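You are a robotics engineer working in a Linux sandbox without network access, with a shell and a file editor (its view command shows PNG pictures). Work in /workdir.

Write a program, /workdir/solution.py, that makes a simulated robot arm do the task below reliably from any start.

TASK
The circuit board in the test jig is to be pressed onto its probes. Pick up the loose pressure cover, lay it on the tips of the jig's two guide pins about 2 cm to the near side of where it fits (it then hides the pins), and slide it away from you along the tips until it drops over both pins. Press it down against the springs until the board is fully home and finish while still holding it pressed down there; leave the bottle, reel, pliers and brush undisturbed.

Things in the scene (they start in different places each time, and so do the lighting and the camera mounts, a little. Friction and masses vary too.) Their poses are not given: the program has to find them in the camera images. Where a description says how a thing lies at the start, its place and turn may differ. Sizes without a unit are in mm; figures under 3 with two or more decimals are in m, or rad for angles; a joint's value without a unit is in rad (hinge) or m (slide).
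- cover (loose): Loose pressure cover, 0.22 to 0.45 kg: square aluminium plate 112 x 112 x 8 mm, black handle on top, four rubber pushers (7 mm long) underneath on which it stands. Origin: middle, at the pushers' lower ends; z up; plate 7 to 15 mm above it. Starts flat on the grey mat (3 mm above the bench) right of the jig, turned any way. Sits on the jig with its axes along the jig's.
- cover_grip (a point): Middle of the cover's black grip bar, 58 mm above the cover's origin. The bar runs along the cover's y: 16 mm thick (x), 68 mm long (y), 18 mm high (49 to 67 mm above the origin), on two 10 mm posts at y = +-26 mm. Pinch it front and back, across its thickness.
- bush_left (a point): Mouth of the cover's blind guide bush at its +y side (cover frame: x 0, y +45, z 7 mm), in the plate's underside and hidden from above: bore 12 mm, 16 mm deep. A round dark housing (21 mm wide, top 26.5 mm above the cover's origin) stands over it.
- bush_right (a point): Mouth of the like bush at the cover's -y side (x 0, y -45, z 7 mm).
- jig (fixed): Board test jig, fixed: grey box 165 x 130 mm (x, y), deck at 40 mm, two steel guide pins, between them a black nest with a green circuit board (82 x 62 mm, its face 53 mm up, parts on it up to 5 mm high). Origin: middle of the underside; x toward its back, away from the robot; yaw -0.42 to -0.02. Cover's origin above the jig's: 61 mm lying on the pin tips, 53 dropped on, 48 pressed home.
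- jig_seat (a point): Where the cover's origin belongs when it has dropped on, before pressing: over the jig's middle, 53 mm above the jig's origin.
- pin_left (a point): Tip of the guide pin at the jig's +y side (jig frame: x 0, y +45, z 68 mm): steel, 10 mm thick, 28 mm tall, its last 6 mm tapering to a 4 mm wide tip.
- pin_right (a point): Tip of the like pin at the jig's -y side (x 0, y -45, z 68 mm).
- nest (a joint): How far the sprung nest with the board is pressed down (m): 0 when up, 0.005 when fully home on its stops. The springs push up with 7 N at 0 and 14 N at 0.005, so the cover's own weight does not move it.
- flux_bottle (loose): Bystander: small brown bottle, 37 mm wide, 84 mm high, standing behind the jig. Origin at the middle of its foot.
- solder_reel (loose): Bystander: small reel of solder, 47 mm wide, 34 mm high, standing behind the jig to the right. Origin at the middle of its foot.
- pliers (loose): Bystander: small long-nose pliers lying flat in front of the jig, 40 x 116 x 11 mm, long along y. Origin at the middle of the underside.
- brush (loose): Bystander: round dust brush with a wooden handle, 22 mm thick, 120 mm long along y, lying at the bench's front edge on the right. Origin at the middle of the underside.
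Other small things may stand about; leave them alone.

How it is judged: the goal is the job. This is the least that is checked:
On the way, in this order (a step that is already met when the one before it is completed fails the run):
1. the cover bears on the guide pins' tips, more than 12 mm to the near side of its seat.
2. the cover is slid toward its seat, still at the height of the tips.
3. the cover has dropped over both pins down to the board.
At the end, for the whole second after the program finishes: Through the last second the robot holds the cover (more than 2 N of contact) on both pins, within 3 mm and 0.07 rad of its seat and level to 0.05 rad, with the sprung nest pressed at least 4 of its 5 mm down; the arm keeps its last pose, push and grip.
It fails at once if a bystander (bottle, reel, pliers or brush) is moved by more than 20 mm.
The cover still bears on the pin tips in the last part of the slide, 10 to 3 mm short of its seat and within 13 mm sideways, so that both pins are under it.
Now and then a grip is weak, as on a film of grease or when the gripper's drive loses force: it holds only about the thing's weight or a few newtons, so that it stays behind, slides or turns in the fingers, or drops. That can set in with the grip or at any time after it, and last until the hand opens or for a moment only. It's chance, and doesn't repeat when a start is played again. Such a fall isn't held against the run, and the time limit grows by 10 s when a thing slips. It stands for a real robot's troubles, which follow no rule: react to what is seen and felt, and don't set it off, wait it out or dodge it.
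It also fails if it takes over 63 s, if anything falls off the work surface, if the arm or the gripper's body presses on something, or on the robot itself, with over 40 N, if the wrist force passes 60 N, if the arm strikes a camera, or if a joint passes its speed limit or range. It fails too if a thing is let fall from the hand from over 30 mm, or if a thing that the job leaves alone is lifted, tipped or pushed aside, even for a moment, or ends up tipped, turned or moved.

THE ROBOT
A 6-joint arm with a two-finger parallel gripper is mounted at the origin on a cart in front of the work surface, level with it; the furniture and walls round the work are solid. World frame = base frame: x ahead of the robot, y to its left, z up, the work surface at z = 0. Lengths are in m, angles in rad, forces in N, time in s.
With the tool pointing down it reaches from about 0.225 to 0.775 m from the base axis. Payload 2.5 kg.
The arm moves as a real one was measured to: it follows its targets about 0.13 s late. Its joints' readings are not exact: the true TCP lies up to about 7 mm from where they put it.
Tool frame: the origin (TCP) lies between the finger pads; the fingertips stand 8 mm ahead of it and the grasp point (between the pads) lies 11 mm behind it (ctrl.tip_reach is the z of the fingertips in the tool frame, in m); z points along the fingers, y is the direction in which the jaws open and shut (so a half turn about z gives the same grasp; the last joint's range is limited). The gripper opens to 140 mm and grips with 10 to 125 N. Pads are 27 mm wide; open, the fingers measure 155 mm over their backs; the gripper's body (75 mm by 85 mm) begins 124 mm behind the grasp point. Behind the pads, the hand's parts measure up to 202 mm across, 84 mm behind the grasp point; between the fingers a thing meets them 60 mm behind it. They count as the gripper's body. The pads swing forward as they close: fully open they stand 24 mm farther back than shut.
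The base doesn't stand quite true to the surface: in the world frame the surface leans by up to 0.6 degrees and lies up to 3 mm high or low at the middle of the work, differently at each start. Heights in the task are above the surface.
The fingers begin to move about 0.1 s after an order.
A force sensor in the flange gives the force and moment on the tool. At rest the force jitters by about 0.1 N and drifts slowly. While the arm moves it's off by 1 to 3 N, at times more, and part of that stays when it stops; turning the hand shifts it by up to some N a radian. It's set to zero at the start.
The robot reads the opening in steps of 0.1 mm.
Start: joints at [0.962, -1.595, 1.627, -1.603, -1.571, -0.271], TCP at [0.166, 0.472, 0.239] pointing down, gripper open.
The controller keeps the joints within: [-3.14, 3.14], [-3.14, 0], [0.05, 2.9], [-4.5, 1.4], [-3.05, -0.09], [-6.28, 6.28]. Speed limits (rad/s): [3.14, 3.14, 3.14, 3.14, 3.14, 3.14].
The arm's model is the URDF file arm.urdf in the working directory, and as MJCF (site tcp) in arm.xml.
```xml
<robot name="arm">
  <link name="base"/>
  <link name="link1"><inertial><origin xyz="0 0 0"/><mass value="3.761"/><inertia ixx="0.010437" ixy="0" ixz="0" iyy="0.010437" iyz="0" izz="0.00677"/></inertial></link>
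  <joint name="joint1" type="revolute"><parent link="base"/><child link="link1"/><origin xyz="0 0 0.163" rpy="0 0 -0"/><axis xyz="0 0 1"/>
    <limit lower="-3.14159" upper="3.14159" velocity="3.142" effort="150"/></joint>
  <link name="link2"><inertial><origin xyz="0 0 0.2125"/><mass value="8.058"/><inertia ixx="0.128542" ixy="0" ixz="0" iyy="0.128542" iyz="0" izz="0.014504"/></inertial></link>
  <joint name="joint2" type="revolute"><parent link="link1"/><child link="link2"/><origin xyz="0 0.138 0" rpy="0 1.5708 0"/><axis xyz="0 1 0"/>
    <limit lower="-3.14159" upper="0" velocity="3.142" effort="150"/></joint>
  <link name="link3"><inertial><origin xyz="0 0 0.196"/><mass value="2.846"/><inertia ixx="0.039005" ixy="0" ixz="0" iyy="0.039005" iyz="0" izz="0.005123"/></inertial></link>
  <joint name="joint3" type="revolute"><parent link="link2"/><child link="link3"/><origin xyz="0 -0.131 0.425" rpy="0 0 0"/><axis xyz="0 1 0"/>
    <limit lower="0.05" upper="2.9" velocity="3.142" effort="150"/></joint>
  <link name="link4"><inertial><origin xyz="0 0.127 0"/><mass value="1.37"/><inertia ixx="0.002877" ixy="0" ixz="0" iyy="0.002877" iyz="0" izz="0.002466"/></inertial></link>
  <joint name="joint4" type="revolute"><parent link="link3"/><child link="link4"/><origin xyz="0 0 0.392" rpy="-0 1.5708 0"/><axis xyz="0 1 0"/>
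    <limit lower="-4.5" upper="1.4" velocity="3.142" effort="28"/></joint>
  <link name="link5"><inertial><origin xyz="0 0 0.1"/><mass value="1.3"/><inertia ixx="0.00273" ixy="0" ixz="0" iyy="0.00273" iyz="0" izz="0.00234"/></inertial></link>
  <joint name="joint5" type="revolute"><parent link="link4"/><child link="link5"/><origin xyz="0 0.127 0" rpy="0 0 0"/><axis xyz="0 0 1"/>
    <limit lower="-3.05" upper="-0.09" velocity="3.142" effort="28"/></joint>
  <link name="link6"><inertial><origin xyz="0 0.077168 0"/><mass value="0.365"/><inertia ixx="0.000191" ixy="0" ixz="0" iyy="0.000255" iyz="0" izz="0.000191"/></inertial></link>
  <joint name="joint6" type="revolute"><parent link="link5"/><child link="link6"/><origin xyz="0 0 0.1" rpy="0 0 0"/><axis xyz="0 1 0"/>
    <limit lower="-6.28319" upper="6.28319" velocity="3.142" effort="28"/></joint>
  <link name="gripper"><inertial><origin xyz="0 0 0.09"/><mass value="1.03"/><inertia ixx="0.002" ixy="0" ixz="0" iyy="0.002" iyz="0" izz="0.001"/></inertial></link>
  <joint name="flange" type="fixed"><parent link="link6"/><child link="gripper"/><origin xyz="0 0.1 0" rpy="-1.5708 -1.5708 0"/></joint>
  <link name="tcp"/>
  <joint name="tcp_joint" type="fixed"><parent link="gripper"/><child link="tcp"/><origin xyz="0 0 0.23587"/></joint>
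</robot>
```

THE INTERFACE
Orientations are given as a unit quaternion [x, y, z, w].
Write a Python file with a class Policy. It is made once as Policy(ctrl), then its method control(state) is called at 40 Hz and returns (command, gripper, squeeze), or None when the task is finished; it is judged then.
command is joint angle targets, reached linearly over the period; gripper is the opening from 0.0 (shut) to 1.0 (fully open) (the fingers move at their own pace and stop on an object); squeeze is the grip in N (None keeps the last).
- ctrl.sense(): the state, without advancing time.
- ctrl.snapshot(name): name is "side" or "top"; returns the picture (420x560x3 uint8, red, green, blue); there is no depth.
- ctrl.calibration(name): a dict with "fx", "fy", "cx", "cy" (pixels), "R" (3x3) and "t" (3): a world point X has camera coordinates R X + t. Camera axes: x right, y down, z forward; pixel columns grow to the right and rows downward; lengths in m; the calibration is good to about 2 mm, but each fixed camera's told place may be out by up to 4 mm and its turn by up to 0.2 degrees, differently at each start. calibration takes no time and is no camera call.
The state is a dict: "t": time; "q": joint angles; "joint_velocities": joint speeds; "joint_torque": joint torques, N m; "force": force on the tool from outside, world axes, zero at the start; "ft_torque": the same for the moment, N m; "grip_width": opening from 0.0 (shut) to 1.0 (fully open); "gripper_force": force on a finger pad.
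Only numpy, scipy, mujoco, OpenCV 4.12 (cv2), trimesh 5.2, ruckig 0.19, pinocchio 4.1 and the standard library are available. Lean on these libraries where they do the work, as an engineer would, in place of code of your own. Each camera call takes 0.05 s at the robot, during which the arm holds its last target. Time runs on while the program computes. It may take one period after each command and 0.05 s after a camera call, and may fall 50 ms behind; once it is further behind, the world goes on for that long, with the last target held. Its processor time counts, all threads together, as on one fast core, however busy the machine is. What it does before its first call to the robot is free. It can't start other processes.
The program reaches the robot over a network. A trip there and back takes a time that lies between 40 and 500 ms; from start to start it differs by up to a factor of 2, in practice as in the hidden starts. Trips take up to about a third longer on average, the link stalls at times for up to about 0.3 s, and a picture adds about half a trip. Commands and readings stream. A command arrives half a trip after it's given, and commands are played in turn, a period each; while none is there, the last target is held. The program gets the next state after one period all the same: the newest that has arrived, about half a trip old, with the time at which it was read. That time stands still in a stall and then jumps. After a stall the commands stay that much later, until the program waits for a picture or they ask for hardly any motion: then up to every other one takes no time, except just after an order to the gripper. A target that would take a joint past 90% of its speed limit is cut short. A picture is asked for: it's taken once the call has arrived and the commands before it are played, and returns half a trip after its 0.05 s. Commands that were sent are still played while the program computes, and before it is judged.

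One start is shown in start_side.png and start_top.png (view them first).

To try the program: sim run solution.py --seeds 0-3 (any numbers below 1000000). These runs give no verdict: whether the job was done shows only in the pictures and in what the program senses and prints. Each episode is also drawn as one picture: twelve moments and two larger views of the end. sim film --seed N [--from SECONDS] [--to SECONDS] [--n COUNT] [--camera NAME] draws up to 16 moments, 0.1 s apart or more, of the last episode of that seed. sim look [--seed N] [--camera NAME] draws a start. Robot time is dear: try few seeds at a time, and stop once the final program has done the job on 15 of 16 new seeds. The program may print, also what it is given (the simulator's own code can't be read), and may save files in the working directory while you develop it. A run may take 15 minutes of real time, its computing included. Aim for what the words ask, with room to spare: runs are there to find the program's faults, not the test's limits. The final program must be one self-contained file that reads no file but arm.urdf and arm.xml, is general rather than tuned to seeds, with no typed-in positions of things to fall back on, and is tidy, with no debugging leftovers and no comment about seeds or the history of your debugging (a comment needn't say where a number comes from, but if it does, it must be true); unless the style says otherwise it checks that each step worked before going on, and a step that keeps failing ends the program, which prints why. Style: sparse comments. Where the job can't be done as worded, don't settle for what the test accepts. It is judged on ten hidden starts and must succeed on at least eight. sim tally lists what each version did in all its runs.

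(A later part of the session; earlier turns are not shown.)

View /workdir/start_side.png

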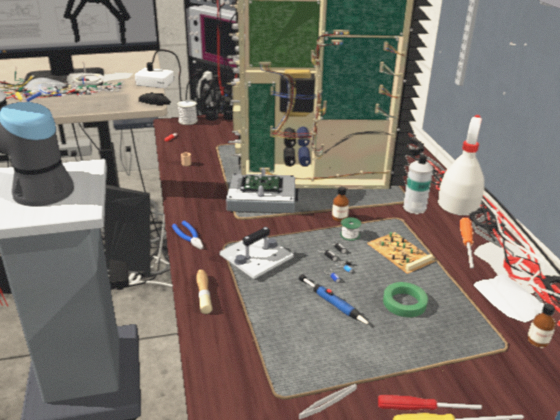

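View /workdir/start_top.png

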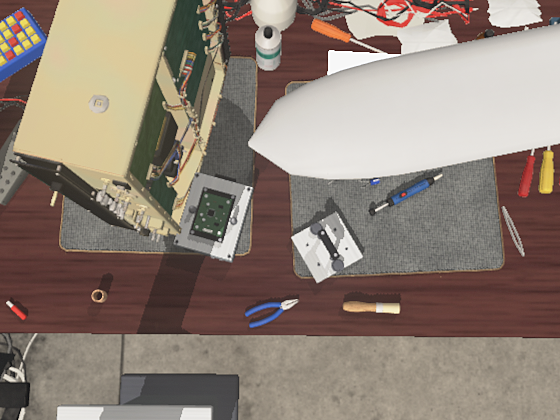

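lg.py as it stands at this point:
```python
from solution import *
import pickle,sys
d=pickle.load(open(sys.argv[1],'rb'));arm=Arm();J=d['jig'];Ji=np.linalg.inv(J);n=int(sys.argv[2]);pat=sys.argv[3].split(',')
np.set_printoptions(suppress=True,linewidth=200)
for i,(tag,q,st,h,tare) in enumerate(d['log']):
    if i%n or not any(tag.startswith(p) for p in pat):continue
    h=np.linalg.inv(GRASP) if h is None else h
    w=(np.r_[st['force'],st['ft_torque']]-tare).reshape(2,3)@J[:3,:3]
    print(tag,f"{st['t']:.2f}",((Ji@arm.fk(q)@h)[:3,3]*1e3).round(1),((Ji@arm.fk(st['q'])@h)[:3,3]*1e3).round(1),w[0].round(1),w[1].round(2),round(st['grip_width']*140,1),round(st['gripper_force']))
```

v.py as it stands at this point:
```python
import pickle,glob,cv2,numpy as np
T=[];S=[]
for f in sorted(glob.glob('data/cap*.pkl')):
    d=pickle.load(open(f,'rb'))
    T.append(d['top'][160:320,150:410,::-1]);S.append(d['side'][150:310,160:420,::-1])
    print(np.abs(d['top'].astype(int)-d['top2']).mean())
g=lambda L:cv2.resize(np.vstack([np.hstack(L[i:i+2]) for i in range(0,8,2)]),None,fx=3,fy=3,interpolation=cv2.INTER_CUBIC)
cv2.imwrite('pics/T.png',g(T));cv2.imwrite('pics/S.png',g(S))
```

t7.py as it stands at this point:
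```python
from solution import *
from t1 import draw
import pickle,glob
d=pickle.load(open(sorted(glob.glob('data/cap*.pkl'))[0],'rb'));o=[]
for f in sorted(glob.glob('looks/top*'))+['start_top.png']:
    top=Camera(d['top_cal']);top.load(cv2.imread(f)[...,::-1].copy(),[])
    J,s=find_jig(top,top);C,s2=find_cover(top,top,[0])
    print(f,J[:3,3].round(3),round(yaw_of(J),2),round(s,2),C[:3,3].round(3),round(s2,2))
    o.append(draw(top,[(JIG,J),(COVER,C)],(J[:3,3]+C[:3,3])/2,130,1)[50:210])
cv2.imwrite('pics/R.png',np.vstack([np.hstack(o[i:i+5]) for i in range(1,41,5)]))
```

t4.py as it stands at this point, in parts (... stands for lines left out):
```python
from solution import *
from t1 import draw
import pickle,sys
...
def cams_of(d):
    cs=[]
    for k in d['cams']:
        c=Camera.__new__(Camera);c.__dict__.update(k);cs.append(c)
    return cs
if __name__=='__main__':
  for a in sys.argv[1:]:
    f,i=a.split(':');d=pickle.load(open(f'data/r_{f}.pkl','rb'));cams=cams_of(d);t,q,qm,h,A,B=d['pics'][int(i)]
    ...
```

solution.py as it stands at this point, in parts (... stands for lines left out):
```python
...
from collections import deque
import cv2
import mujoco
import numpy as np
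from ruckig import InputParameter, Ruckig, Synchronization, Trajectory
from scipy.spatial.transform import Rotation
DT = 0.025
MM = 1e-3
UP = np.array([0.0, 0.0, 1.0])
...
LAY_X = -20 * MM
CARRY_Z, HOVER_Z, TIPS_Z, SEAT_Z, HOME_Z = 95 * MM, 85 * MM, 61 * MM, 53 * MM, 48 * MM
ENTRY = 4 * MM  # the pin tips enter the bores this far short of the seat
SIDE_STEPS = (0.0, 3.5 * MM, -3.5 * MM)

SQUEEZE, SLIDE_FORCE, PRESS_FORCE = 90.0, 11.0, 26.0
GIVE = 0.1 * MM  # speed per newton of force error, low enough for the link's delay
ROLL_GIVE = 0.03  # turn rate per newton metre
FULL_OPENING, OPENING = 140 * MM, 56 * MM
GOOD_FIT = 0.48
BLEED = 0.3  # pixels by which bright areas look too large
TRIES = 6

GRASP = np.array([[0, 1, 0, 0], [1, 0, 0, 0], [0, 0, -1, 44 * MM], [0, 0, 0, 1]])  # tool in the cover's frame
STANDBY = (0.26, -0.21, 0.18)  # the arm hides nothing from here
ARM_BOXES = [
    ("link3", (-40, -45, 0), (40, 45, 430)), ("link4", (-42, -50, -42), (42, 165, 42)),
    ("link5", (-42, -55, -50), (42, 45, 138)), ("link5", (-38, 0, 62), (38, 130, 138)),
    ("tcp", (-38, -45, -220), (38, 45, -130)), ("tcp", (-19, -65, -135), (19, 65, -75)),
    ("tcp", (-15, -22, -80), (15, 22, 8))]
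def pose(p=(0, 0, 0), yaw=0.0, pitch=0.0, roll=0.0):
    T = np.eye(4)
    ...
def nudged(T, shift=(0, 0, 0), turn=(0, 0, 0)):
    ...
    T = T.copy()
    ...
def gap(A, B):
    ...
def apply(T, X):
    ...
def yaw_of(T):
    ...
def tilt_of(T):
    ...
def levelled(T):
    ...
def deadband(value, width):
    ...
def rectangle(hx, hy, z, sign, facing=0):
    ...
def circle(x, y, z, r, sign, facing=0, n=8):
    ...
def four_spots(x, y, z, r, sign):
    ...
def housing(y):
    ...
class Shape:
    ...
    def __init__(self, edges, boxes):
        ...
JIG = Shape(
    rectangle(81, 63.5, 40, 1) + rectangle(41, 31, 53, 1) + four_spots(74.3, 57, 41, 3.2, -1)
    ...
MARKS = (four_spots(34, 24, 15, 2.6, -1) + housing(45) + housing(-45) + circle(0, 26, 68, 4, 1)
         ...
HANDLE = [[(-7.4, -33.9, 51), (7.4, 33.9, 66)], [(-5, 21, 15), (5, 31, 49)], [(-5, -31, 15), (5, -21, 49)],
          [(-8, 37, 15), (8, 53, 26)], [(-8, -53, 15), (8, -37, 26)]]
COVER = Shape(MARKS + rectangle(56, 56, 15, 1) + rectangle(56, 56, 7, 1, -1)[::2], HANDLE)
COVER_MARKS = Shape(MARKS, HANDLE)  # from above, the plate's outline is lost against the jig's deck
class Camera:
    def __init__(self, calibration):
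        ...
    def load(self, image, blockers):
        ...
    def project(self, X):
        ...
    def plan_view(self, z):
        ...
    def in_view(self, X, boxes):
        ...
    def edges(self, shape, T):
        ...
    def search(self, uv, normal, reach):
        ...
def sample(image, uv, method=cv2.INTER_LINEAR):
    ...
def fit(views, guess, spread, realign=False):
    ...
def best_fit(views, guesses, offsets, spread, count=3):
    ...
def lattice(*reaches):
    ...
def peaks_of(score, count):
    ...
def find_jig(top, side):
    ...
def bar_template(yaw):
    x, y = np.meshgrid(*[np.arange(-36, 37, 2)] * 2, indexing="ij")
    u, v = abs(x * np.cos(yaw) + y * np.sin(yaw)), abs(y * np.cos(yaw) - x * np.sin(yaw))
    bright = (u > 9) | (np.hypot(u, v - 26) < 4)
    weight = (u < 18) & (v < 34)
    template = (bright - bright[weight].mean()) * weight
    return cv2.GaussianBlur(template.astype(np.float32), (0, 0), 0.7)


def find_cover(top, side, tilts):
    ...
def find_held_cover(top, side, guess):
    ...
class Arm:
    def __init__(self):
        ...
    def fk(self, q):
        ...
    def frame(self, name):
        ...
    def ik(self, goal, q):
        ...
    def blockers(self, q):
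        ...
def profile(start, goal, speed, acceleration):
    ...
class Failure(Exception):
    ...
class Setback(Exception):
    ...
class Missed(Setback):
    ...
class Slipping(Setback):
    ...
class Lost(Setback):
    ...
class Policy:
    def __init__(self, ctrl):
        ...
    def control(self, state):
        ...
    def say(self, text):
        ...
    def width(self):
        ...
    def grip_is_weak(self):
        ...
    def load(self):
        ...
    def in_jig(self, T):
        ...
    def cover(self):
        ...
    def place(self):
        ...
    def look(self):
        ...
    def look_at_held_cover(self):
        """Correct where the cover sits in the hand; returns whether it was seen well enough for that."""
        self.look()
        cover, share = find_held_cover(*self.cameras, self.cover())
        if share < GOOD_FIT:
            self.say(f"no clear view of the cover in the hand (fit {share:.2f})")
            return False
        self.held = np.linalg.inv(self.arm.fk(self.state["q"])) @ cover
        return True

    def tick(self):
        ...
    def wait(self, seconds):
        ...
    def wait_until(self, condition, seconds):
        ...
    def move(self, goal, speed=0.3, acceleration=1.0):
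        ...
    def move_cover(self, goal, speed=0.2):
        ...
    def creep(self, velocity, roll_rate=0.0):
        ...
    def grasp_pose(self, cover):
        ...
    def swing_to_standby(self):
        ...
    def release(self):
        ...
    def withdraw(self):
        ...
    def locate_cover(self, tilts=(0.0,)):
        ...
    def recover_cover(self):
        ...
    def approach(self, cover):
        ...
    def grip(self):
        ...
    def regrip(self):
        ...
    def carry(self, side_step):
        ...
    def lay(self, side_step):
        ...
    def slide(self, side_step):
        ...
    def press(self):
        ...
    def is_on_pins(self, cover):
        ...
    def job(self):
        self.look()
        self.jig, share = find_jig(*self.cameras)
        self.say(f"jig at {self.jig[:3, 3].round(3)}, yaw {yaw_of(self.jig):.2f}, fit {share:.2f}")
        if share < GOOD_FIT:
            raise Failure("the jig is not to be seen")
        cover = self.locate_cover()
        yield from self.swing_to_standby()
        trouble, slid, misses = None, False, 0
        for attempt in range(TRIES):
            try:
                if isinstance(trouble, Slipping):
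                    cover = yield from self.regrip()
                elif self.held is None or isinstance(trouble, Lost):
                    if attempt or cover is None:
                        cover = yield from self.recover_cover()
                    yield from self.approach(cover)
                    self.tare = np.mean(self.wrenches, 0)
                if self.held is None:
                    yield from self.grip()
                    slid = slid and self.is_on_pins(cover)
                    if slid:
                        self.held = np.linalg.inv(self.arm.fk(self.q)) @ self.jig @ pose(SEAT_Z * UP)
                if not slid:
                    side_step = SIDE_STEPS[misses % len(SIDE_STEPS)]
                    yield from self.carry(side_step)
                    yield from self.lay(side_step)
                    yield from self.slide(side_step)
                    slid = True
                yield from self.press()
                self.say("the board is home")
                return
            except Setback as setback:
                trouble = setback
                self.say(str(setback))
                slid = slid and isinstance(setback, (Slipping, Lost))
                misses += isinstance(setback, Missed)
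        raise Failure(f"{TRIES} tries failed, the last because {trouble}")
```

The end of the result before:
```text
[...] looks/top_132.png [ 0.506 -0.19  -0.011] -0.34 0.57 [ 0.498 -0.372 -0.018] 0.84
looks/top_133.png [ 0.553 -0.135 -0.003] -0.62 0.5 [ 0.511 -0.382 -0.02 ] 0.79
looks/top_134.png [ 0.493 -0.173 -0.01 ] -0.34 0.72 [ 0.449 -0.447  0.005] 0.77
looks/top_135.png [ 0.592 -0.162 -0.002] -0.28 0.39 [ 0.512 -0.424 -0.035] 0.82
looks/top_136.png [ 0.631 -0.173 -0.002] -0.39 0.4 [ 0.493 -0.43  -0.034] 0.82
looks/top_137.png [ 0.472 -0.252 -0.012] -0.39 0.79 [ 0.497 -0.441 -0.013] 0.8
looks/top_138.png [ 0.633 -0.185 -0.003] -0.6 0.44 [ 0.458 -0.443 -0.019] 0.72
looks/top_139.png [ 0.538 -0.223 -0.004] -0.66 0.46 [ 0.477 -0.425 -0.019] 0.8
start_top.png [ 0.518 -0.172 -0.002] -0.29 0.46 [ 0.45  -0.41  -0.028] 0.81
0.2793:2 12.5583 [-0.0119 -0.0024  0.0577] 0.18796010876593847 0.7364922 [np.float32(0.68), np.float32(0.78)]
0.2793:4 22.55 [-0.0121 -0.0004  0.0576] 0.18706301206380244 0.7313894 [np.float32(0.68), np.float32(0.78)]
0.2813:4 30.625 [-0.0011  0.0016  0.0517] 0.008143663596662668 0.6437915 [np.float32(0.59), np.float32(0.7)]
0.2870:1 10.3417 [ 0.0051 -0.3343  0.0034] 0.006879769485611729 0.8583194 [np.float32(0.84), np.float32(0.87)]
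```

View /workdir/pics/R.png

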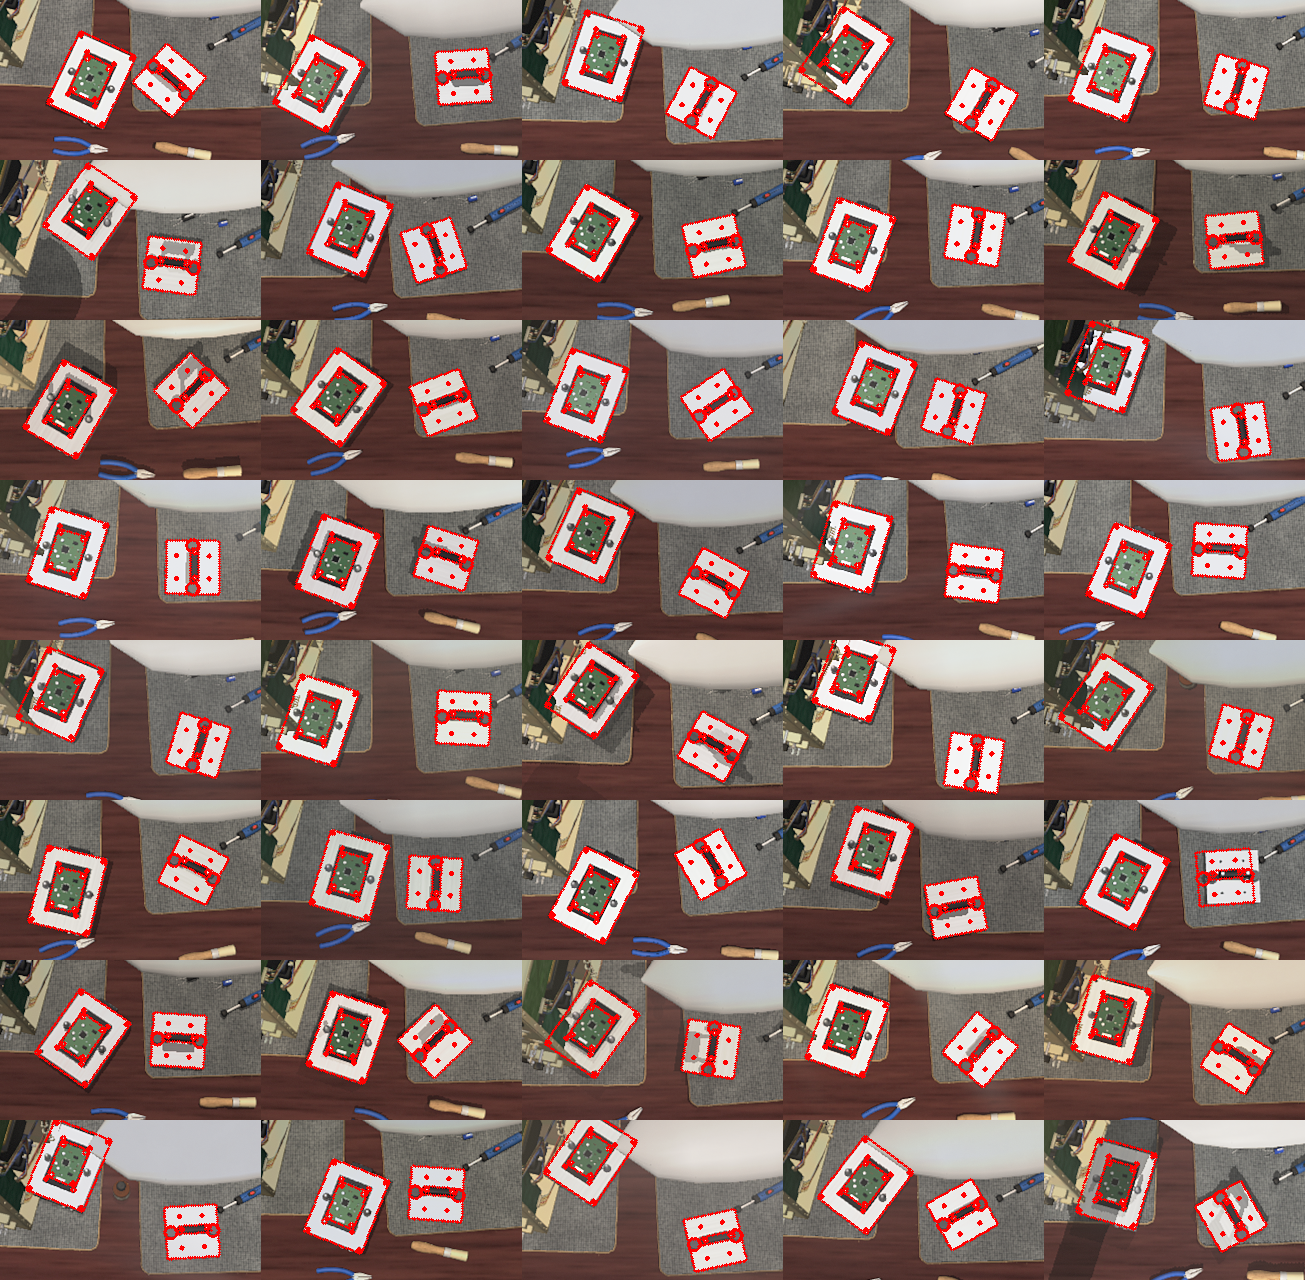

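```bash
cd /workdir; python - <<'E'
s=open('solution.py').read()
def R(a,b):
    global s
    assert s.count(a)==1,a
    s=s.replace(a,b)
R('''    bright = (u > 9) | (np.hypot(u, v - 26) < 4)
    weight = (u < 18) & (v < 34)
    template = (bright - bright[weight].mean()) * weight
''','''    screw = np.hypot(u, v - 26)
    template = np.zeros(x.shape)
    for area, bright, weight in (((u < 18) & (v < 34), u > 9, 1), (screw < 8, screw < 4, 5)):
        template += weight * area * (bright - bright[area].mean())
''')
open('solution.py','w').write(s)
E
cat > t8.py <<'E'
from solution import *
import pickle,glob
d=pickle.load(open(sorted(glob.glob('data/cap*.pkl'))[0],'rb'));o=[]
for f in sorted(glob.glob('looks/top*'))+['start_top.png']:
    top=Camera(d['top_cal']);top.load(cv2.imread(f)[...,::-1].copy(),[])
    C,s2=find_cover(top,top,[0])
    view, grid = top.plan_view(70 * MM);shade = np.log(view.mean(2) + 20)
    m=np.array([cv2.filter2D(shade, -1, bar_template(y)) for y in np.arange(0,np.pi,np.pi/36)]).max(0)
    P=peaks_of(m,4);e=[np.linalg.norm(top.project(grid[c])-top.project(C[:3,3]+[0,0,.067]))*2 for c in P]
    print(f[-7:],round(s2,2),np.argmin(e),round(min(e),1),[int(m[c]) for c in P])
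E
python t8.py; python t4.py 0.2793:2 0.2813:4; cat solution.py wrap.py > dev.py; sim run dev.py --seeds 104,115,121,125
```

```text
100.png 0.76 0 1.4 [112, 80, 70, 70]
101.png 0.81 0 1.1 [173, 138, 127, 118]
102.png 0.82 0 1.7 [120, 111, 101, 82]
103.png 0.82 0 2.2 [189, 166, 141, 130]
104.png 0.76 0 1.8 [194, 144, 123, 122]
105.png 0.81 0 1.1 [178, 140, 133, 122]
106.png 0.74 0 1.0 [185, 137, 119, 113]
107.png 0.78 0 2.7 [207, 154, 129, 126]
108.png 0.79 0 0.5 [212, 140, 123, 122]
109.png 0.81 0 2.3 [205, 132, 123, 117]
110.png 0.76 0 1.7 [187, 143, 118, 117]
111.png 0.78 0 1.9 [207, 108, 105, 101]
112.png 0.76 0 0.8 [195, 140, 120, 118]
113.png 0.84 0 1.2 [162, 108, 100, 88]
114.png 0.84 0 1.5 [194, 159, 137, 127]
115.png 0.81 0 1.1 [188, 114, 102, 102]
116.png 0.81 0 1.8 [136, 118, 102, 97]
117.png 0.81 0 2.4 [195, 140, 125, 103]
118.png 0.82 0 0.1 [196, 150, 127, 126]
119.png 0.82 0 1.2 [168, 93, 89, 87]
120.png 0.84 0 0.6 [165, 165, 139, 129]
121.png 0.75 0 3.4 [151, 98, 82, 80]
122.png 0.79 0 0.6 [134, 117, 109, 104]
123.png 0.83 0 0.8 [178, 135, 115, 115]
124.png 0.75 0 2.9 [200, 162, 134, 124]
125.png 0.75 0 1.5 [152, 117, 102, 86]
126.png 0.83 0 0.5 [194, 154, 130, 124]
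127.png 0.78 0 2.2 [170, 121, 114, 96]
128.png 0.83 0 1.7 [222, 140, 120, 119]
129.png 0.77 0 1.1 [183, 132, 113, 112]
130.png 0.85 0 1.5 [177, 145, 130, 127]
131.png 0.81 0 1.0 [161, 124, 121, 107]
132.png 0.84 0 1.3 [197, 137, 120, 119]
133.png 0.79 0 0.7 [178, 98, 92, 86]
134.png 0.78 1 3.6 [153, 143, 139, 106]
135.png 0.83 0 2.0 [155, 96, 93, 90]
136.png 0.82 1 0.9 [160, 157, 136, 130]
137.png 0.79 0 1.6 [190, 141, 125, 121]
138.png 0.73 0 1.1 [150, 93, 84, 81]
139.png 0.8 0 2.2 [188, 113, 111, 97]
top.png 0.81 0 2.5 [160, 84, 80, 80]
0.2793:2 12.5583 [-0.0119 -0.0024  0.0577] 0.18796010876593847 0.7364922 [np.float32(0.68), np.float32(0.78)]
0.2813:4 30.625 [-0.0011  0.0016  0.0517] 0.008143663596662668 0.6437915 [np.float32(0.59), np.float32(0.7)]
seed 104: ran (44.69 s, 0.88 s of it while the program computed)
  peaks (forces smoothed over 0.04 s; joint_speed as a share of its limit): {'wrist_N': 19.85, 'joint_speed': 0.51}
  printed:
    data/r_0.2750.pkl
      0.6 s: jig at [ 0.576 -0.11  -0.003], yaw -0.59, fit 0.63
      0.6 s: cover at [ 0.473 -0.389  0.   ], tilt 0.00, fit 0.79
      6.7 s: the cover slipped out of the fingers
     10.3 s: cover at [ 0.473 -0.388  0.   ], tilt 0.00, fit 0.80
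     14.3 s: the cover slipped out of the fingers
     17.9 s: cover at [ 0.474 -0.388  0.   ], tilt 0.00, fit 0.78
     25.2 s: cover over the jig at [-24.9   4.3  82.9] mm
     29.5 s: cover on the tips at [-20.1  -0.1  61. ] mm, 8 N
     34.1 s: pins enter at -3.3 mm
     43.1 s: cover pressed at [ 0.1  0.1 47.7] mm, 24 N
     43.1 s: the board is home
seed 115: ran (28.91 s, 0.47 s of it while the program computed)
  peaks (forces smoothed over 0.04 s; joint_speed as a share of its limit): {'wrist_N': 20.04, 'joint_speed': 0.51}
  printed:
    data/r_0.2847.pkl
      0.5 s: jig at [ 0.617 -0.12  -0.003], yaw -0.32, fit 0.70
      0.5 s: cover at [ 0.484 -0.4    0.   ], tilt 0.00, fit 0.79
      9.8 s: cover over the jig at [-20.4   0.4  84.4] mm
     13.8 s: cover on the tips at [-19.9   0.1  61. ] mm, 6 N
     18.2 s: pins enter at -4.1 mm
     27.4 s: cover pressed at [-0.4  0.1 47.4] mm, 24 N
     27.4 s: the board is home
seed 121: ran (29.92 s, 0.5 s of it while the program computed)
  peaks (forces smoothed over 0.04 s; joint_speed as a share of its limit): {'wrist_N': 20.74, 'joint_speed': 0.51}
  printed:
    data/r_0.3122.pkl
      0.8 s: jig at [ 0.585 -0.137 -0.004], yaw -0.41, fit 0.80
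      0.8 s: cover at [ 0.479 -0.431 -0.001], tilt 0.00, fit 0.80
     10.3 s: cover over the jig at [-22.6   1.   83.2] mm
     14.4 s: cover on the tips at [-19.6  -0.1  61.2] mm, 7 N
     19.2 s: pins enter at -3.4 mm
     28.4 s: cover pressed at [ 0.1  0.2 48.5] mm, 24 N
     28.4 s: the board is home
seed 125: ran (28.83 s, 0.53 s of it while the program computed)
  peaks (forces smoothed over 0.04 s; joint_speed as a share of its limit): {'wrist_N': 22.04, 'joint_speed': 0.51}
  printed:
    data/r_0.2866.pkl
      0.5 s: jig at [ 0.562 -0.116 -0.004], yaw -0.57, fit 0.78
      0.5 s: cover at [ 0.495 -0.4   -0.001], tilt 0.00, fit 0.76
      9.7 s: cover over the jig at [-23.1   3.3  83.3] mm
     13.7 s: cover on the tips at [-20.5   0.6  60.8] mm, 7 N
     18.3 s: pins enter at -4.0 mm
     27.4 s: cover pressed at [ 0. -0. 48.] mm, 24 N
     27.4 s: the board is home
seed 104 drawn, picture: /workdir/pics/film_20_104.png
seed 115 drawn, picture: /workdir/pics/film_20_115.png
seed 121 drawn, picture: /workdir/pics/film_20_121.png
seed 125 drawn, picture: /workdir/pics/film_20_125.png
4 run
```

```bash
cd /workdir; python lg.py data/r_0.2750.pkl 4 grip,carry | head -60; python lg.py data/r_0.2750.pkl 14 slide; python lg.py data/r_0.2866.pkl 14 slide; python lg.py data/r_0.3122.pkl 14 slide;  sim tally; python - <<'E'
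from t4 import *
o=[]
for f in('0.2750','0.2847','0.2866'):
    d=pickle.load(open(f'data/r_{f}.pkl','rb'));c=cams_of(d);p=d['pics'][0];c[0].load(p[4],[]);c[1].load(p[5],[])
    a=[draw(k,[(JIG,d['jig'])],d['jig'][:3,3]+[0,0,.04],55,4) for k in c];p=d['pics'][-1];c[0].load(p[4],[]);c[1].load(p[5],[])
    o.append(np.hstack(a+[draw(k,[],d['jig'][:3,3]+[0,0,.1],110,2)[:444,:444].repeat(1,0) if 0 else cv2.resize(draw(k,[],d['jig'][:3,3]+[0,0,.1],110,2),(444,444)) for k in c]))
cv2.imwrite('pics/R.png',np.vstack(o))
E
```

View /workdir/pics/R.png

```text
grip/wait_until 5.28 [  70.2 -288.9    3.5] [  70.1 -288.9    5.1] [-0.1 -0.2 -0.2] [0. 0. 0.] 56.0 0
grip/wait_until 5.40 [  70.2 -288.9    3.5] [  70.1 -288.9    3.7] [ 0.2 -0.1  1. ] [-0.02  0.    0.  ] 56.0 0
grip/wait_until 5.50 [  70.2 -288.9    3.5] [  70.2 -288.9    3.5] [0.1 0.  1.3] [-0.01  0.01  0.  ] 56.0 0
grip/wait_until 5.60 [  70.2 -288.9    3.5] [  70.2 -288.9    3.5] [0.1 0.  1. ] [-0.01  0.    0.  ] 44.0 0
grip/wait_until 5.69 [  70.2 -288.9    3.5] [  70.2 -288.9    3.5] [-0.1  0.   1.4] [-0.02  0.   -0.  ] 21.2 0
grip/wait 5.80 [  70.2 -288.9    3.5] [  70.4 -289.     3.8] [-1.2 -0.   5. ] [-0.02  0.31  0.01] 13.3 88
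carry/move_cover 5.90 [  70.2 -288.9    3.5] [  70.4 -289.     3.8] [-0.9 -0.   5. ] [-0.02  0.3  -0.  ] 13.3 88
carry/move_cover 5.99 [  70.2 -288.9    4.7] [  70.4 -289.     3.7] [ 0.5 -0.4  0.7] [-0.23 -0.27 -0.  ] 14.7 41
carry/move_cover 6.11 [  70.2 -288.9   10.2] [  70.4 -289.     3.6] [ 0.2 -0.6  1.8] [-0.19 -0.12 -0.  ] 15.2 25
carry/move_cover 6.21 [  70.2 -288.9   21.4] [  70.4 -289.     3.7] [ 0.3 -0.5  1.1] [-0.19 -0.17 -0.01] 15.3 25
carry/move_cover 6.30 [  70.2 -288.9   36. ] [  70.2 -289.     3.9] [ 0.8 -0.8 -1.5] [-0.32 -0.23 -0.01] 15.2 24
carry/move_cover 6.41 [  70.2 -288.9   51. ] [  69.9 -289.     6.8] [ 0.6 -0.8 -2.3] [-0.4  -0.05  0.01] 15.2 23
carry/move_cover 6.49 [  70.2 -288.9   66. ] [  69.9 -289.    12.9] [-0.3 -1.5 -2. ] [-0.38 -0.03  0.01] 15.2 19
carry/move_cover 6.60 [  70.2 -288.9   80.1] [  70.  -289.    25.8] [ 0.1 -1.7 -1.3] [-0.29 -0.04  0.01] 14.9 20
carry/move_cover 6.68 [  70.2 -288.9   90.1] [  70.1 -289.    37.6] [-0.7 -0.4 -1.6] [-0.24 -0.03 -0.  ] 14.2 24
grip/wait_until 12.88 [  70.3 -288.1    3.6] [  70.1 -288.     5.7] [ 0.2 -0.6 -0.5] [ 0.   -0.   -0.01] 56.0 0
grip/wait_until 12.98 [  70.3 -288.1    3.6] [  70.1 -288.     3.9] [0.4 0.1 0.2] [ 0.    0.01 -0.01] 56.0 0
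grip/wait_until 13.07 [  70.3 -288.1    3.6] [  70.2 -288.1    3.6] [0.2 0.  0.3] [ 0.01 -0.   -0.  ] 56.0 0
grip/wait_until 13.18 [  70.3 -288.1    3.6] [  70.3 -288.1    3.6] [-0.1  0.2  0.4] [-0.   -0.01 -0.01] 50.1 0
grip/wait_until 13.28 [  70.3 -288.1    3.6] [  70.3 -288.1    3.5] [0.1 0.4 0.2] [ 0.  0. -0.] 25.3 0
grip/wait 13.38 [  70.3 -288.1    3.6] [  70.5 -288.2    3.9] [-1.1  0.1  4.1] [-0.03  0.31  0.01] 13.3 88
carry/move_cover 13.46 [  70.3 -288.1    3.6] [  70.5 -288.2    3.9] [-1.1 -0.   4.3] [-0.02  0.29  0.  ] 13.3 88
carry/move_cover 13.57 [  70.3 -288.1    4.7] [  70.5 -288.2    3.9] [ 0.3 -0.6 -0.7] [-0.25 -0.14 -0.  ] 14.2 64
carry/move_cover 13.68 [  70.3 -288.1   10.3] [  70.4 -288.2    3.7] [ 0.6 -0.6  0.6] [-0.19 -0.18  0.  ] 15.7 13
carry/move_cover 13.78 [  70.3 -288.1   21.5] [  70.4 -288.2    3.7] [ 0.6 -0.4  0.4] [-0.2 -0.2 -0. ] 15.7 12
carry/move_cover 13.88 [  70.3 -288.1   36.1] [  70.2 -288.2    4.1] [ 0.4 -0.7 -0.9] [-0.3  -0.07 -0.  ] 15.7 12
carry/move_cover 13.97 [  70.3 -288.1   51.1] [  70.  -288.2    6.5] [ 0.2 -0.5 -1.6] [-0.36 -0.03 -0.01] 15.7 11
carry/move_cover 14.04 [  70.3 -288.1   66. ] [  70.  -288.2   11.5] [ 0.3 -0.8 -1.2] [-0.36 -0.03  0.01] 15.7 10
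carry/move_cover 14.18 [  70.3 -288.1   80.1] [  70.1 -288.2   27. ] [-0.8  0.2 -0.8] [-0.26 -0.01 -0.01] 15.4 10
carry/move_cover 14.28 [  70.3 -288.1   90.1] [  70.3 -288.2   41.4] [ 0.2 -0.1  0.8] [-0.11  0.02  0.  ] 13.2 1
grip/wait_until 20.49 [  70.4 -287.3    3.5] [  70.2 -287.2    4.7] [ 0.6 -0.2  0.6] [-0.01  0.02  0.  ] 56.0 0
grip/wait_until 20.57 [  70.4 -287.3    3.5] [  70.3 -287.3    3.8] [ 0.3 -0.7  0.8] [-0.01  0.01  0.01] 56.0 0
grip/wait_until 20.69 [  70.4 -287.3    3.5] [  70.4 -287.3    3.5] [ 0.2 -0.8  0.9] [-0.01  0.    0.01] 56.0 0
grip/wait_until 20.79 [  70.4 -287.3    3.5] [  70.4 -287.3    3.5] [ 0.1 -0.8  1. ] [-0.    0.01  0.  ] 44.0 0
grip/wait_until 20.89 [  70.4 -287.3    3.5] [  70.4 -287.3    3.5] [ 0.  -0.8  0.9] [-0.01  0.    0.  ] 19.1 0
grip/wait 20.99 [  70.4 -287.3    3.5] [  70.6 -287.4    3.8] [-0.6 -1.1  4.3] [-0.01  0.31  0.02] 13.3 88
carry/move_cover 21.08 [  70.4 -287.3    3.5] [  70.6 -287.4    3.8] [-0.5 -1.1  4.4] [-0.03  0.3   0.03] 13.3 88
carry/move_cover 21.18 [  70.4 -287.3    5.5] [  70.6 -287.4    3.8] [-0.6 -1.1  4.3] [-0.03  0.3   0.03] 13.3 88
carry/move_cover 21.24 [  70.4 -287.3   12.5] [  70.6 -287.4    3.8] [-0.6 -1.1  4.4] [-0.03  0.31  0.02] 13.3 88
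carry/move_cover 21.39 [  70.4 -287.3   24.9] [  70.6 -287.4    3.8] [-0.2 -1.3  2.4] [-0.09  0.06  0.03] 13.3 88
carry/move_cover 21.49 [  70.4 -287.3   39.7] [  70.5 -287.4    3.9] [ 1.  -1.5 -1.9] [-0.17 -0.41 -0.  ] 13.3 88
carry/move_cover 21.57 [  70.4 -287.3   54.7] [  70.2 -287.2    4.1] [-0.3 -0.6 -4.5] [-0.01  0.03  0.01] 13.3 88
carry/move_cover 21.68 [  70.4 -287.3   69.7] [  69.8 -287.1    6.9] [ 0.1 -1.1 -5.1] [0.   0.01 0.  ] 13.3 88
carry/move_cover 21.79 [  70.4 -287.3   83.1] [  69.8 -287.1   16.9] [ 0.7  0.1 -4.8] [ 0.01 -0.    0.  ] 13.3 88
carry/move_cover 21.89 [  70.4 -287.3   91.7] [  70.  -287.2   30. ] [ 1.4 -0.2 -3.8] [0.   0.01 0.02] 13.3 88
carry/move_cover 21.99 [  70.4 -287.3   94.7] [  70.1 -287.2   44.7] [-0.5 -0.3 -4.6] [ 0.01 -0.   -0.  ] 13.3 88
carry/move_cover 22.09 [  70.4 -287.3   95. ] [  70.2 -287.2   59.6] [ 0.7 -0.9 -3.9] [ 0. -0. -0.] 13.3 88
carry/move_cover 22.20 [  70.2 -286.7   95. ] [  70.3 -287.2   75. ] [ 0.7 -0.7 -2.4] [0.   0.01 0.02] 13.3 88
carry/move_cover 22.30 [  69.  -282.8   94.8] [  70.4 -287.3   86.1] [-0.5  0.4 -3. ] [ 0.01  0.01 -0.02] 13.3 88
carry/move_cover 22.39 [  66.  -273.3   94.5] [  70.3 -287.3   91.8] [-0.3 -0.3 -2.7] [-0.    0.01 -0.  ] 13.3 88
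carry/move_cover 22.47 [  61.3 -258.2   94. ] [  70.3 -287.2   93.7] [-0.3 -0.2 -3.6] [-0.01  0.02 -0.  ] 13.3 88
carry/move_cover 22.57 [  55.5 -239.8   93.3] [  70.  -286.7   94.4] [ 0.2 -1.2 -4.2] [-0.08 -0.02 -0.  ] 13.3 88
carry/move_cover 22.70 [  49.5 -220.8   92.7] [  68.4 -282.    94.2] [ 0.6 -1.6 -3.7] [-0.17 -0.04 -0.  ] 13.3 88
carry/move_cover 22.77 [  43.5 -201.9   92. ] [  66.4 -275.5   94.1] [ 0.2 -2.7 -3.7] [-0.2  -0.06  0.01] 13.3 88
carry/move_cover 22.89 [  37.5 -182.9   91.4] [  61.4 -259.6   93.5] [ 0.9 -1.3 -3.4] [-0.13 -0.04  0.01] 13.3 88
carry/move_cover 23.00 [  31.6 -163.9   90.7] [  55.5 -240.5   92.9] [ 1.7 -1.5 -3.7] [-0.02 -0.02  0.02] 13.3 88
carry/move_cover 23.08 [  25.6 -144.9   90. ] [  50.6 -224.9   92.4] [ 1.5 -0.7 -3.6] [-0.01  0.    0.  ] 13.3 88
carry/move_cover 23.20 [  19.6 -125.9   89.4] [  43.7 -202.9   91.7] [ 0.7 -0.3 -3.2] [ 0.01  0.01 -0.01] 13.3 88
carry/move_cover 23.30 [  13.6 -106.9   88.7] [  37.7 -183.9   91. ] [ 0.7 -1.9 -2.1] [-0.01  0.01  0.  ] 13.3 88
carry/move_cover 23.37 [  7.7 -88.   88.1] [  33.8 -171.2   90.6] [ 0.8 -2.  -3.4] [-0.   -0.   -0.01] 13.3 88
slide/creep 29.48 [-20.1  -0.1  60.7] [-20.1  -0.1  61. ] [-2.2 -0.7  9.3] [-0.1   0.46 -0.02] 13.3 89
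slide/creep 29.90 [-18.7  -0.1  60.6] [-20.  -0.  61.] [-2.3 -0.3  9.3] [-0.06  0.45 -0.01] 13.3 89
slide/creep 30.24 [-17.3  -0.1  60.5] [-18.7  -0.   61. ] [-2.8 -0.3  9.2] [ 0.    0.48 -0.02] 13.3 89
slide/creep 30.59 [-15.9  -0.1  60.5] [-17.3   0.   61. ] [-2.3  0.3  9.8] [0.   0.52 0.  ] 13.3 89
slide/creep 30.94 [-14.5  -0.1  60.4] [-15.9   0.   60.9] [-2.9 -0.1  9.8] [ 0.01  0.57 -0.02] 13.3 89
slide/creep 31.31 [-13.1  -0.1  60.4] [-14.4   0.   60.9] [-2.6 -0.4  9.8] [ 0.01  0.6  -0.01] 13.3 89
slide/creep 31.62 [-11.7  -0.1  60.4] [-13.2   0.   60.9] [-2.6 -0.9 10.5] [ 0.01  0.63 -0.  ] 13.3 89
slide/creep 32.00 [-10.3  -0.1  60.4] [-11.6   0.   60.9] [-2.8 -0.4 10.6] [ 0.01  0.67 -0.  ] 13.3 89
slide/creep 32.33 [-8.9 -0.1 60.4] [-10.3   0.   60.9] [-3.2 -0.7 11.4] [ 0.01  0.69 -0.01] 13.3 89
slide/creep 32.71 [-7.5 -0.1 60.4] [-8.8  0.1 60.9] [-3.2 -0.  11.3] [ 0.    0.71 -0.01] 13.3 89
slide/creep 33.04 [-6.1 -0.1 60.4] [-7.5  0.1 60.9] [-2.9 -0.  11.2] [-0.    0.73 -0.01] 13.3 89
slide/creep 33.41 [-4.7 -0.1 60.4] [-6.   0.1 60.9] [-2.7 -0.1 10.9] [-0.    0.73 -0.01] 13.3 89
slide/creep 33.75 [-3.3 -0.  60.4] [-4.7  0.1 60.8] [-2.4 -0.3  9.4] [ 0.03  0.64 -0.  ] 13.3 89
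slide/creep 34.10 [-1.9 -0.  60.3] [-3.4 -0.  60.4] [0.4 0.3 0.7] [-0.03 -0.71 -0.06] 13.3 88
slide/creep 14.02 [-19.8   0.6  60.6] [-20.5   0.6  61. ] [-1.4  1.1  7.4] [-0.23  0.21 -0.01] 13.3 88
slide/creep 14.36 [-18.4   0.6  60.5] [-19.4   0.6  61. ] [-1.8  0.7  8.3] [-0.19  0.28 -0.01] 13.3 89
slide/creep 14.70 [-17.    0.5  60.4] [-18.1   0.6  60.9] [-2.3  0.7  9. ] [-0.16  0.36 -0.01] 13.3 89
slide/creep 15.07 [-15.6   0.5  60.3] [-16.6   0.6  60.9] [-2.6  0.3 10. ] [-0.12  0.43 -0.01] 13.3 89
slide/creep 15.42 [-14.2   0.4  60.3] [-15.2   0.5  60.9] [-2.3  0.5  9.9] [-0.1   0.46 -0.01] 13.3 89
slide/creep 15.76 [-12.8   0.4  60.2] [-13.8   0.5  60.9] [-2.5  0.7  9.7] [-0.1   0.5  -0.01] 13.3 89
slide/creep 16.12 [-11.4   0.4  60.2] [-12.3   0.5  60.9] [-2.   1.4 10.6] [-0.07  0.52 -0.01] 13.3 89
slide/creep 16.47 [-10.    0.3  60.2] [-10.9   0.4  60.8] [-2.3  1.5 10.7] [-0.04  0.54 -0.01] 13.3 89
slide/creep 16.81 [-8.7  0.3 60.2] [-9.6  0.4 60.8] [-1.8  1.5 10.6] [-0.06  0.56 -0.01] 13.3 89
slide/creep 17.17 [-7.3  0.2 60.2] [-8.4  0.4 60.8] [-2.2  1.7 11. ] [-0.06  0.6  -0.01] 13.3 89
slide/creep 17.52 [-5.9  0.2 60.2] [-7.   0.3 60.8] [-2.6  1.1 11.6] [-0.07  0.61 -0.02] 13.3 89
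slide/creep 17.83 [-4.6  0.2 60.2] [-5.8  0.3 60.8] [-1.8  1.1 10.1] [-0.05  0.55 -0.01] 13.3 89
slide/creep 18.21 [-3.2  0.1 60.1] [-4.5  0.2 60.6] [-1.1  0.6  6. ] [-0.02  0.2   0.01] 13.3 89
slide/move 18.57 [-0.7  0.1 60. ] [-3.4  0.1 59.9] [-0.4  0.8 -0.3] [ 0.02 -0.12 -0.01] 13.3 88
slide/creep 14.54 [-19.5  -0.1  60.5] [-19.6  -0.1  61. ] [-1.8  0.3  9.3] [-0.12  0.47  0.  ] 13.5 89
slide/creep 14.92 [-18.1  -0.1  60.5] [-19.4  -0.1  61. ] [-1.7 -0.   9.5] [-0.1   0.45 -0.01] 13.5 89
slide/creep 15.25 [-16.7  -0.1  60.4] [-18.   -0.1  61. ] [-2.2 -0.1  9.8] [-0.11  0.51 -0.01] 13.5 89
slide/creep 15.62 [-15.6  -0.1  60.4] [-16.9  -0.1  61. ] [-2.5 -0.2 10. ] [-0.11  0.56 -0.01] 13.5 89
slide/creep 15.96 [-14.2  -0.1  60.4] [-15.8  -0.1  60.9] [-2.5 -0.5 10.1] [-0.11  0.58 -0.03] 13.5 89
slide/creep 16.32 [-12.8  -0.1  60.4] [-14.4  -0.1  60.9] [-2.1 -0.8 10.7] [-0.09  0.61 -0.02] 13.5 89
slide/creep 16.66 [-11.4  -0.   60.3] [-13.   -0.1  60.9] [-2.1 -0.5 10.6] [-0.08  0.65 -0.01] 13.5 89
slide/creep 17.02 [-10.   -0.   60.3] [-11.6  -0.1  60.9] [-2.1 -0.5 10.7] [-0.07  0.67 -0.03] 13.5 89
slide/creep 17.36 [-8.6 -0.  60.3] [-10.2  -0.1  60.9] [-2.2 -0.3 11.2] [-0.08  0.69 -0.02] 13.5 89
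slide/creep 17.71 [-7.2 -0.  60.3] [-8.8 -0.1 60.9] [-2.2 -0.1 11.2] [-0.08  0.73 -0.01] 13.5 89
slide/creep 18.07 [-5.8 -0.  60.3] [-7.4 -0.  60.9] [-1.8 -0.2 11.2] [-0.07  0.74 -0.  ] 13.5 89
slide/creep 18.42 [-4.4  0.  60.3] [-6.  -0.  60.9] [-2.5 -0.6 10.8] [-0.09  0.69 -0.03] 13.5 89
slide/creep 18.77 [-3.   0.  60.3] [-4.7 -0.  60.7] [-2.1 -0.7  8. ] [-0.12  0.39 -0.03] 13.5 89
slide/creep 19.12 [-1.6  0.  60.1] [-3.6  0.  60.1] [ 0.  -0.4  1.6] [-0.03 -0.17 -0.01] 13.5 88
version 1, cap.py: 8 runs, on seeds 0-7; peak wrist force 0 N, highest fall 0 mm, largest shift of a thing to be left alone 0 mm
version 2, e1.py: 2 runs, on seeds 0,6; peak wrist force 63 N, highest fall 0 mm, largest shift of a thing to be left alone 0 mm
version 3, e1.py: 2 runs, on seeds 0,6; peak wrist force 8 N, highest fall 0 mm, largest shift of a thing to be left alone 0 mm
version 4, dev.py: 4 runs, on seeds 0-3; peak wrist force 25 N, highest fall 12 mm, largest shift of a thing to be left alone 0 mm
version 5, dev.py: 4 runs, on seeds 104,115,121,125; peak wrist force 22 N, highest fall 0 mm, largest shift of a thing to be left alone 0 mm
The program as it stands hasn't run.
```

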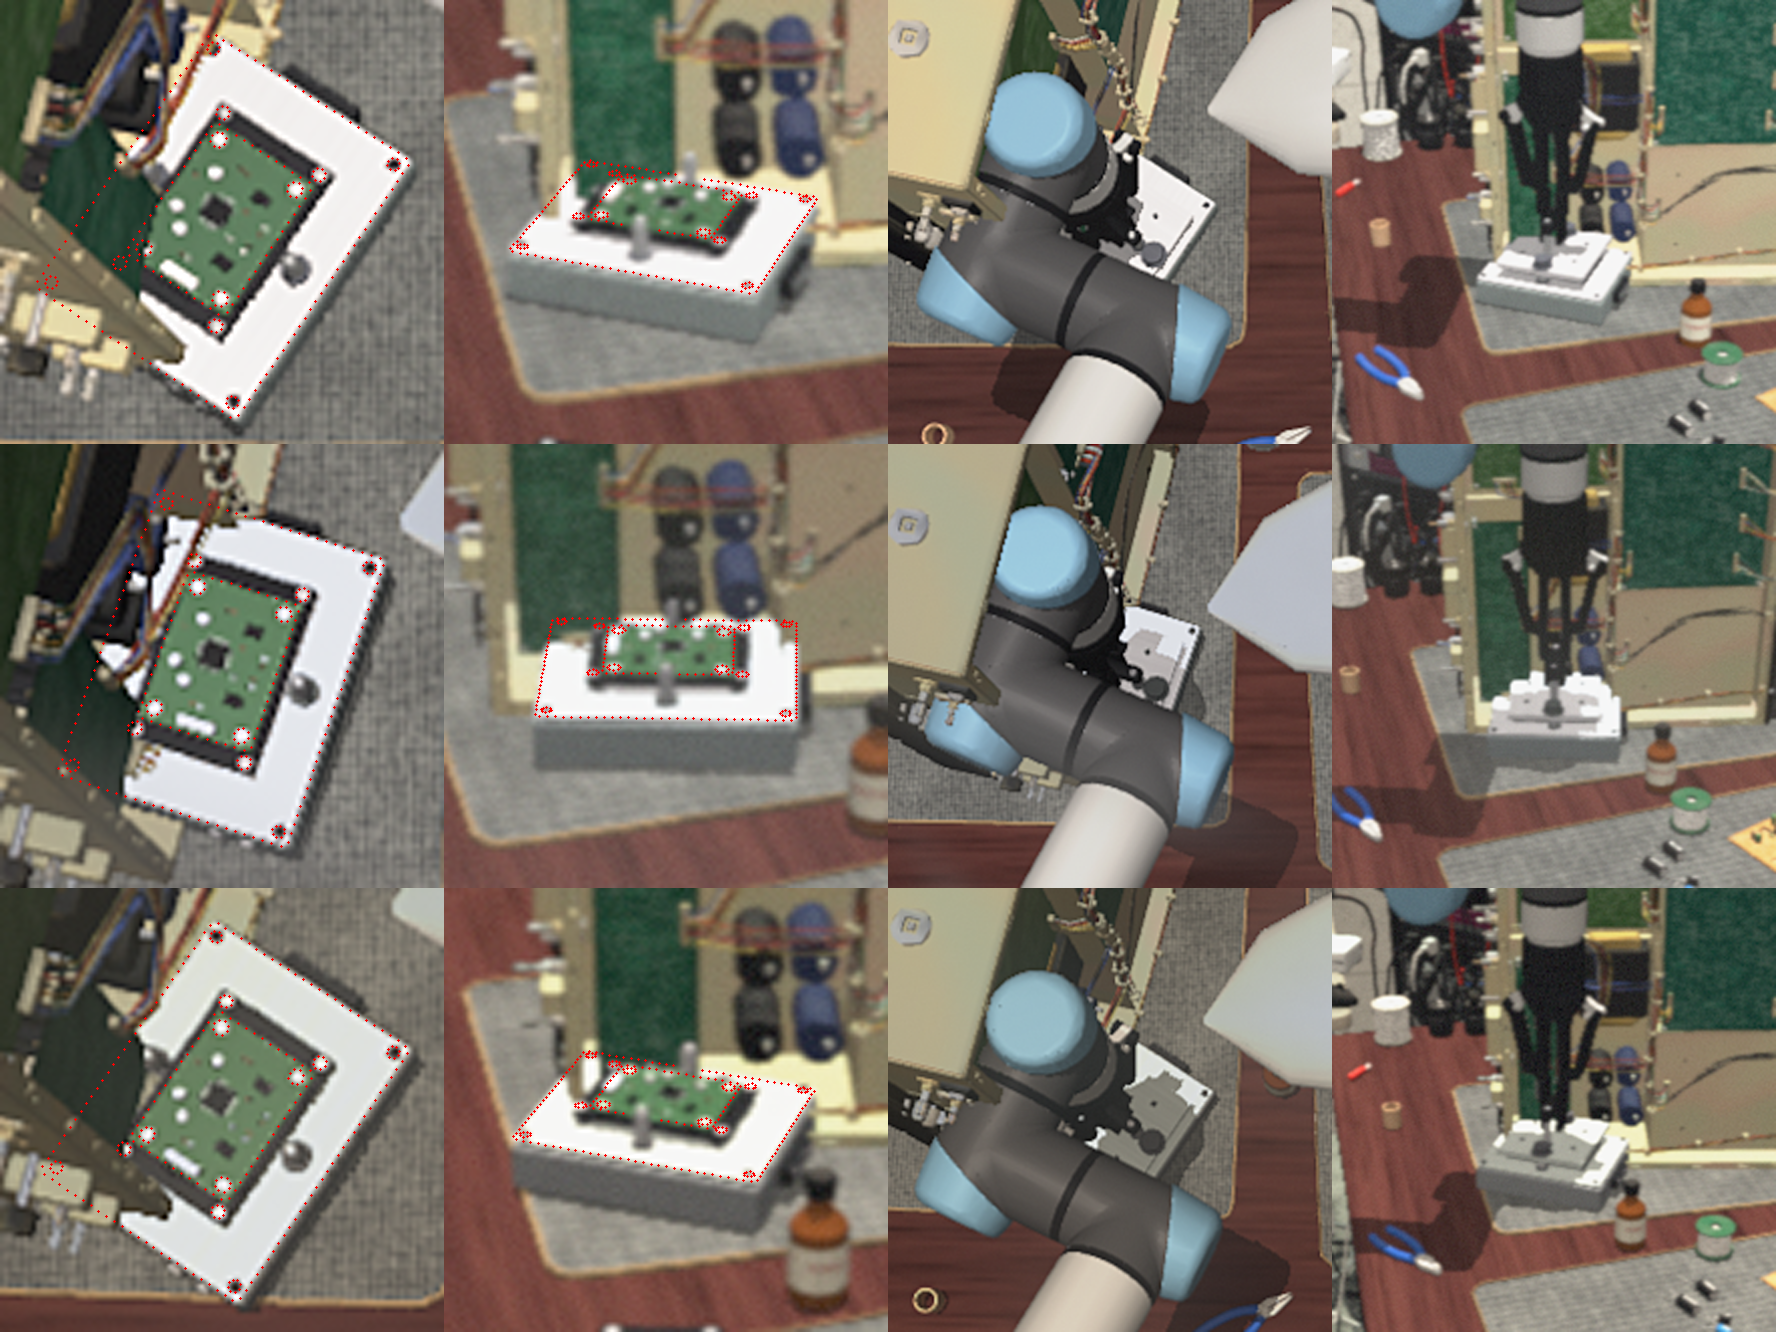

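```bash
cd /workdir; python - <<'E'
s=open('solution.py').read()
s=s.replace("GOOD_FIT = 0.48\n","GOOD_FIT, GOOD_JIG_FIT = 0.48, 0.4  # the jig may be partly hidden\n").replace('''        if share < GOOD_FIT:
            raise Failure("the jig''','''        if share < GOOD_JIG_FIT:
            raise Failure("the jig''')
open('solution.py','w').write(s)
E
cat > drop.py <<'E'

_Q=Policy
class Policy(_Q):
    done=False
    def carry(s,side):
        if not s.done:
            s.done=True
            y,z={2738:(-.085,.05),2870:(-.05,.07),2813:(-.105,.045),2793:(-.025,.075)}[int(s.name[9:13])]
            c=s.arm.fk(s.q)@s.held
            yield from s.move_cover(nudged(c,.09*UP))
            yield from s.move_cover(s.jig@pose((-.01,y,.09),.2))
            yield from s.move_cover(s.jig@pose((-.01,y,z),.2))
            yield from s.wait(.2);s.opening=.07;s.held=None
            yield from s.wait(.5)
            raise Lost('TEST drop')
        yield from super().carry(side)
E
cat solution.py wrap.py drop.py > dev.py; sim run dev.py --seeds 0-3
```

```text
seed 0: ran (37.82 s, 1.62 s of it while the program computed)
  peaks (forces smoothed over 0.04 s; joint_speed as a share of its limit): {'wrist_N': 20.59, 'joint_speed': 0.51}
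  printed:
    data/r_0.2793.pkl
      0.5 s: jig at [ 0.5   -0.244 -0.003], yaw -0.64, fit 0.97
      0.5 s: cover at [ 0.483 -0.414 -0.001], tilt 0.01, fit 0.81
      9.4 s: TEST drop
     12.1 s: cover at [ 0.473 -0.249  0.06 ], tilt 0.00, fit 0.43
     12.1 s: cover at [ 0.473 -0.251  0.052], tilt 0.16, fit 0.74
     18.3 s: cover over the jig at [-20.8  -2.3  83.9] mm
     22.5 s: cover on the tips at [-20.1   0.7  60.6] mm, 7 N
     27.2 s: pins enter at -4.2 mm
     36.3 s: cover pressed at [-0.2 -0.1 47.4] mm, 25 N
     36.3 s: the board is home
seed 1: ran (38.91 s, 2.12 s of it while the program computed)
  peaks (forces smoothed over 0.04 s; joint_speed as a share of its limit): {'wrist_N': 18.82, 'joint_speed': 0.51}
  printed:
    data/r_0.2870.pkl
      0.4 s: jig at [ 0.568 -0.159 -0.006], yaw -0.26, fit 0.84
      0.4 s: cover at [ 0.487 -0.484 -0.003], tilt 0.00, fit 0.85
     10.1 s: TEST drop
     13.0 s: cover at [ 0.541 -0.289  0.007], tilt 0.01, fit 0.32
     13.0 s: cover at [ 0.544 -0.266  0.01 ], tilt 0.37, fit 0.79
     20.8 s: cover over the jig at [-21.8   4.   86.9] mm
     24.0 s: cover on the tips at [-20.2  -0.5  62.7] mm, 7 N
     28.5 s: pins enter at -3.9 mm
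     37.5 s: cover pressed at [-0.3 -0.5 49.2] mm, 24 N
     37.5 s: the board is home
seed 2: stopped at 9.30 s: the force at the wrist passed 60 N (9.3 s, 0.33 s of it while the program computed)
  peaks (forces smoothed over 0.04 s; joint_speed as a share of its limit): {'wrist_N': 60.34, 'joint_speed': 0.51}
  printed:
    data/r_0.2738.pkl
      0.5 s: jig at [ 0.494 -0.143 -0.004], yaw -0.60, fit 0.91
      0.5 s: cover at [ 0.519 -0.395 -0.002], tilt 0.00, fit 0.79
seed 3: ran (36.08 s, 0.76 s of it while the program computed)
  peaks (forces smoothed over 0.04 s; joint_speed as a share of its limit): {'wrist_N': 19.51, 'joint_speed': 0.51}
  printed:
    data/r_0.2813.pkl
      0.5 s: jig at [ 0.474 -0.181 -0.007], yaw -0.40, fit 0.92
      0.5 s: cover at [ 0.517 -0.391 -0.003], tilt 0.00, fit 0.75
      6.7 s: the cover slipped out of the fingers
     10.3 s: cover at [ 0.517 -0.389 -0.003], tilt 0.00, fit 0.74
     17.3 s: cover over the jig at [-20.6   0.5  76.5] mm
     21.4 s: cover on the tips at [-20.1   0.1  60.2] mm, 7 N
     25.6 s: pins enter at -4.9 mm
     34.6 s: cover pressed at [-0.8  0.3 46.1] mm, 23 N
     34.6 s: the board is home
seed 0 drawn, picture: /workdir/pics/film_24_0.png
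seed 1 drawn, picture: /workdir/pics/film_24_1.png
seed 2 drawn, picture: /workdir/pics/film_24_2.png
seed 3 drawn, picture: /workdir/pics/film_24_3.png
4 run
```

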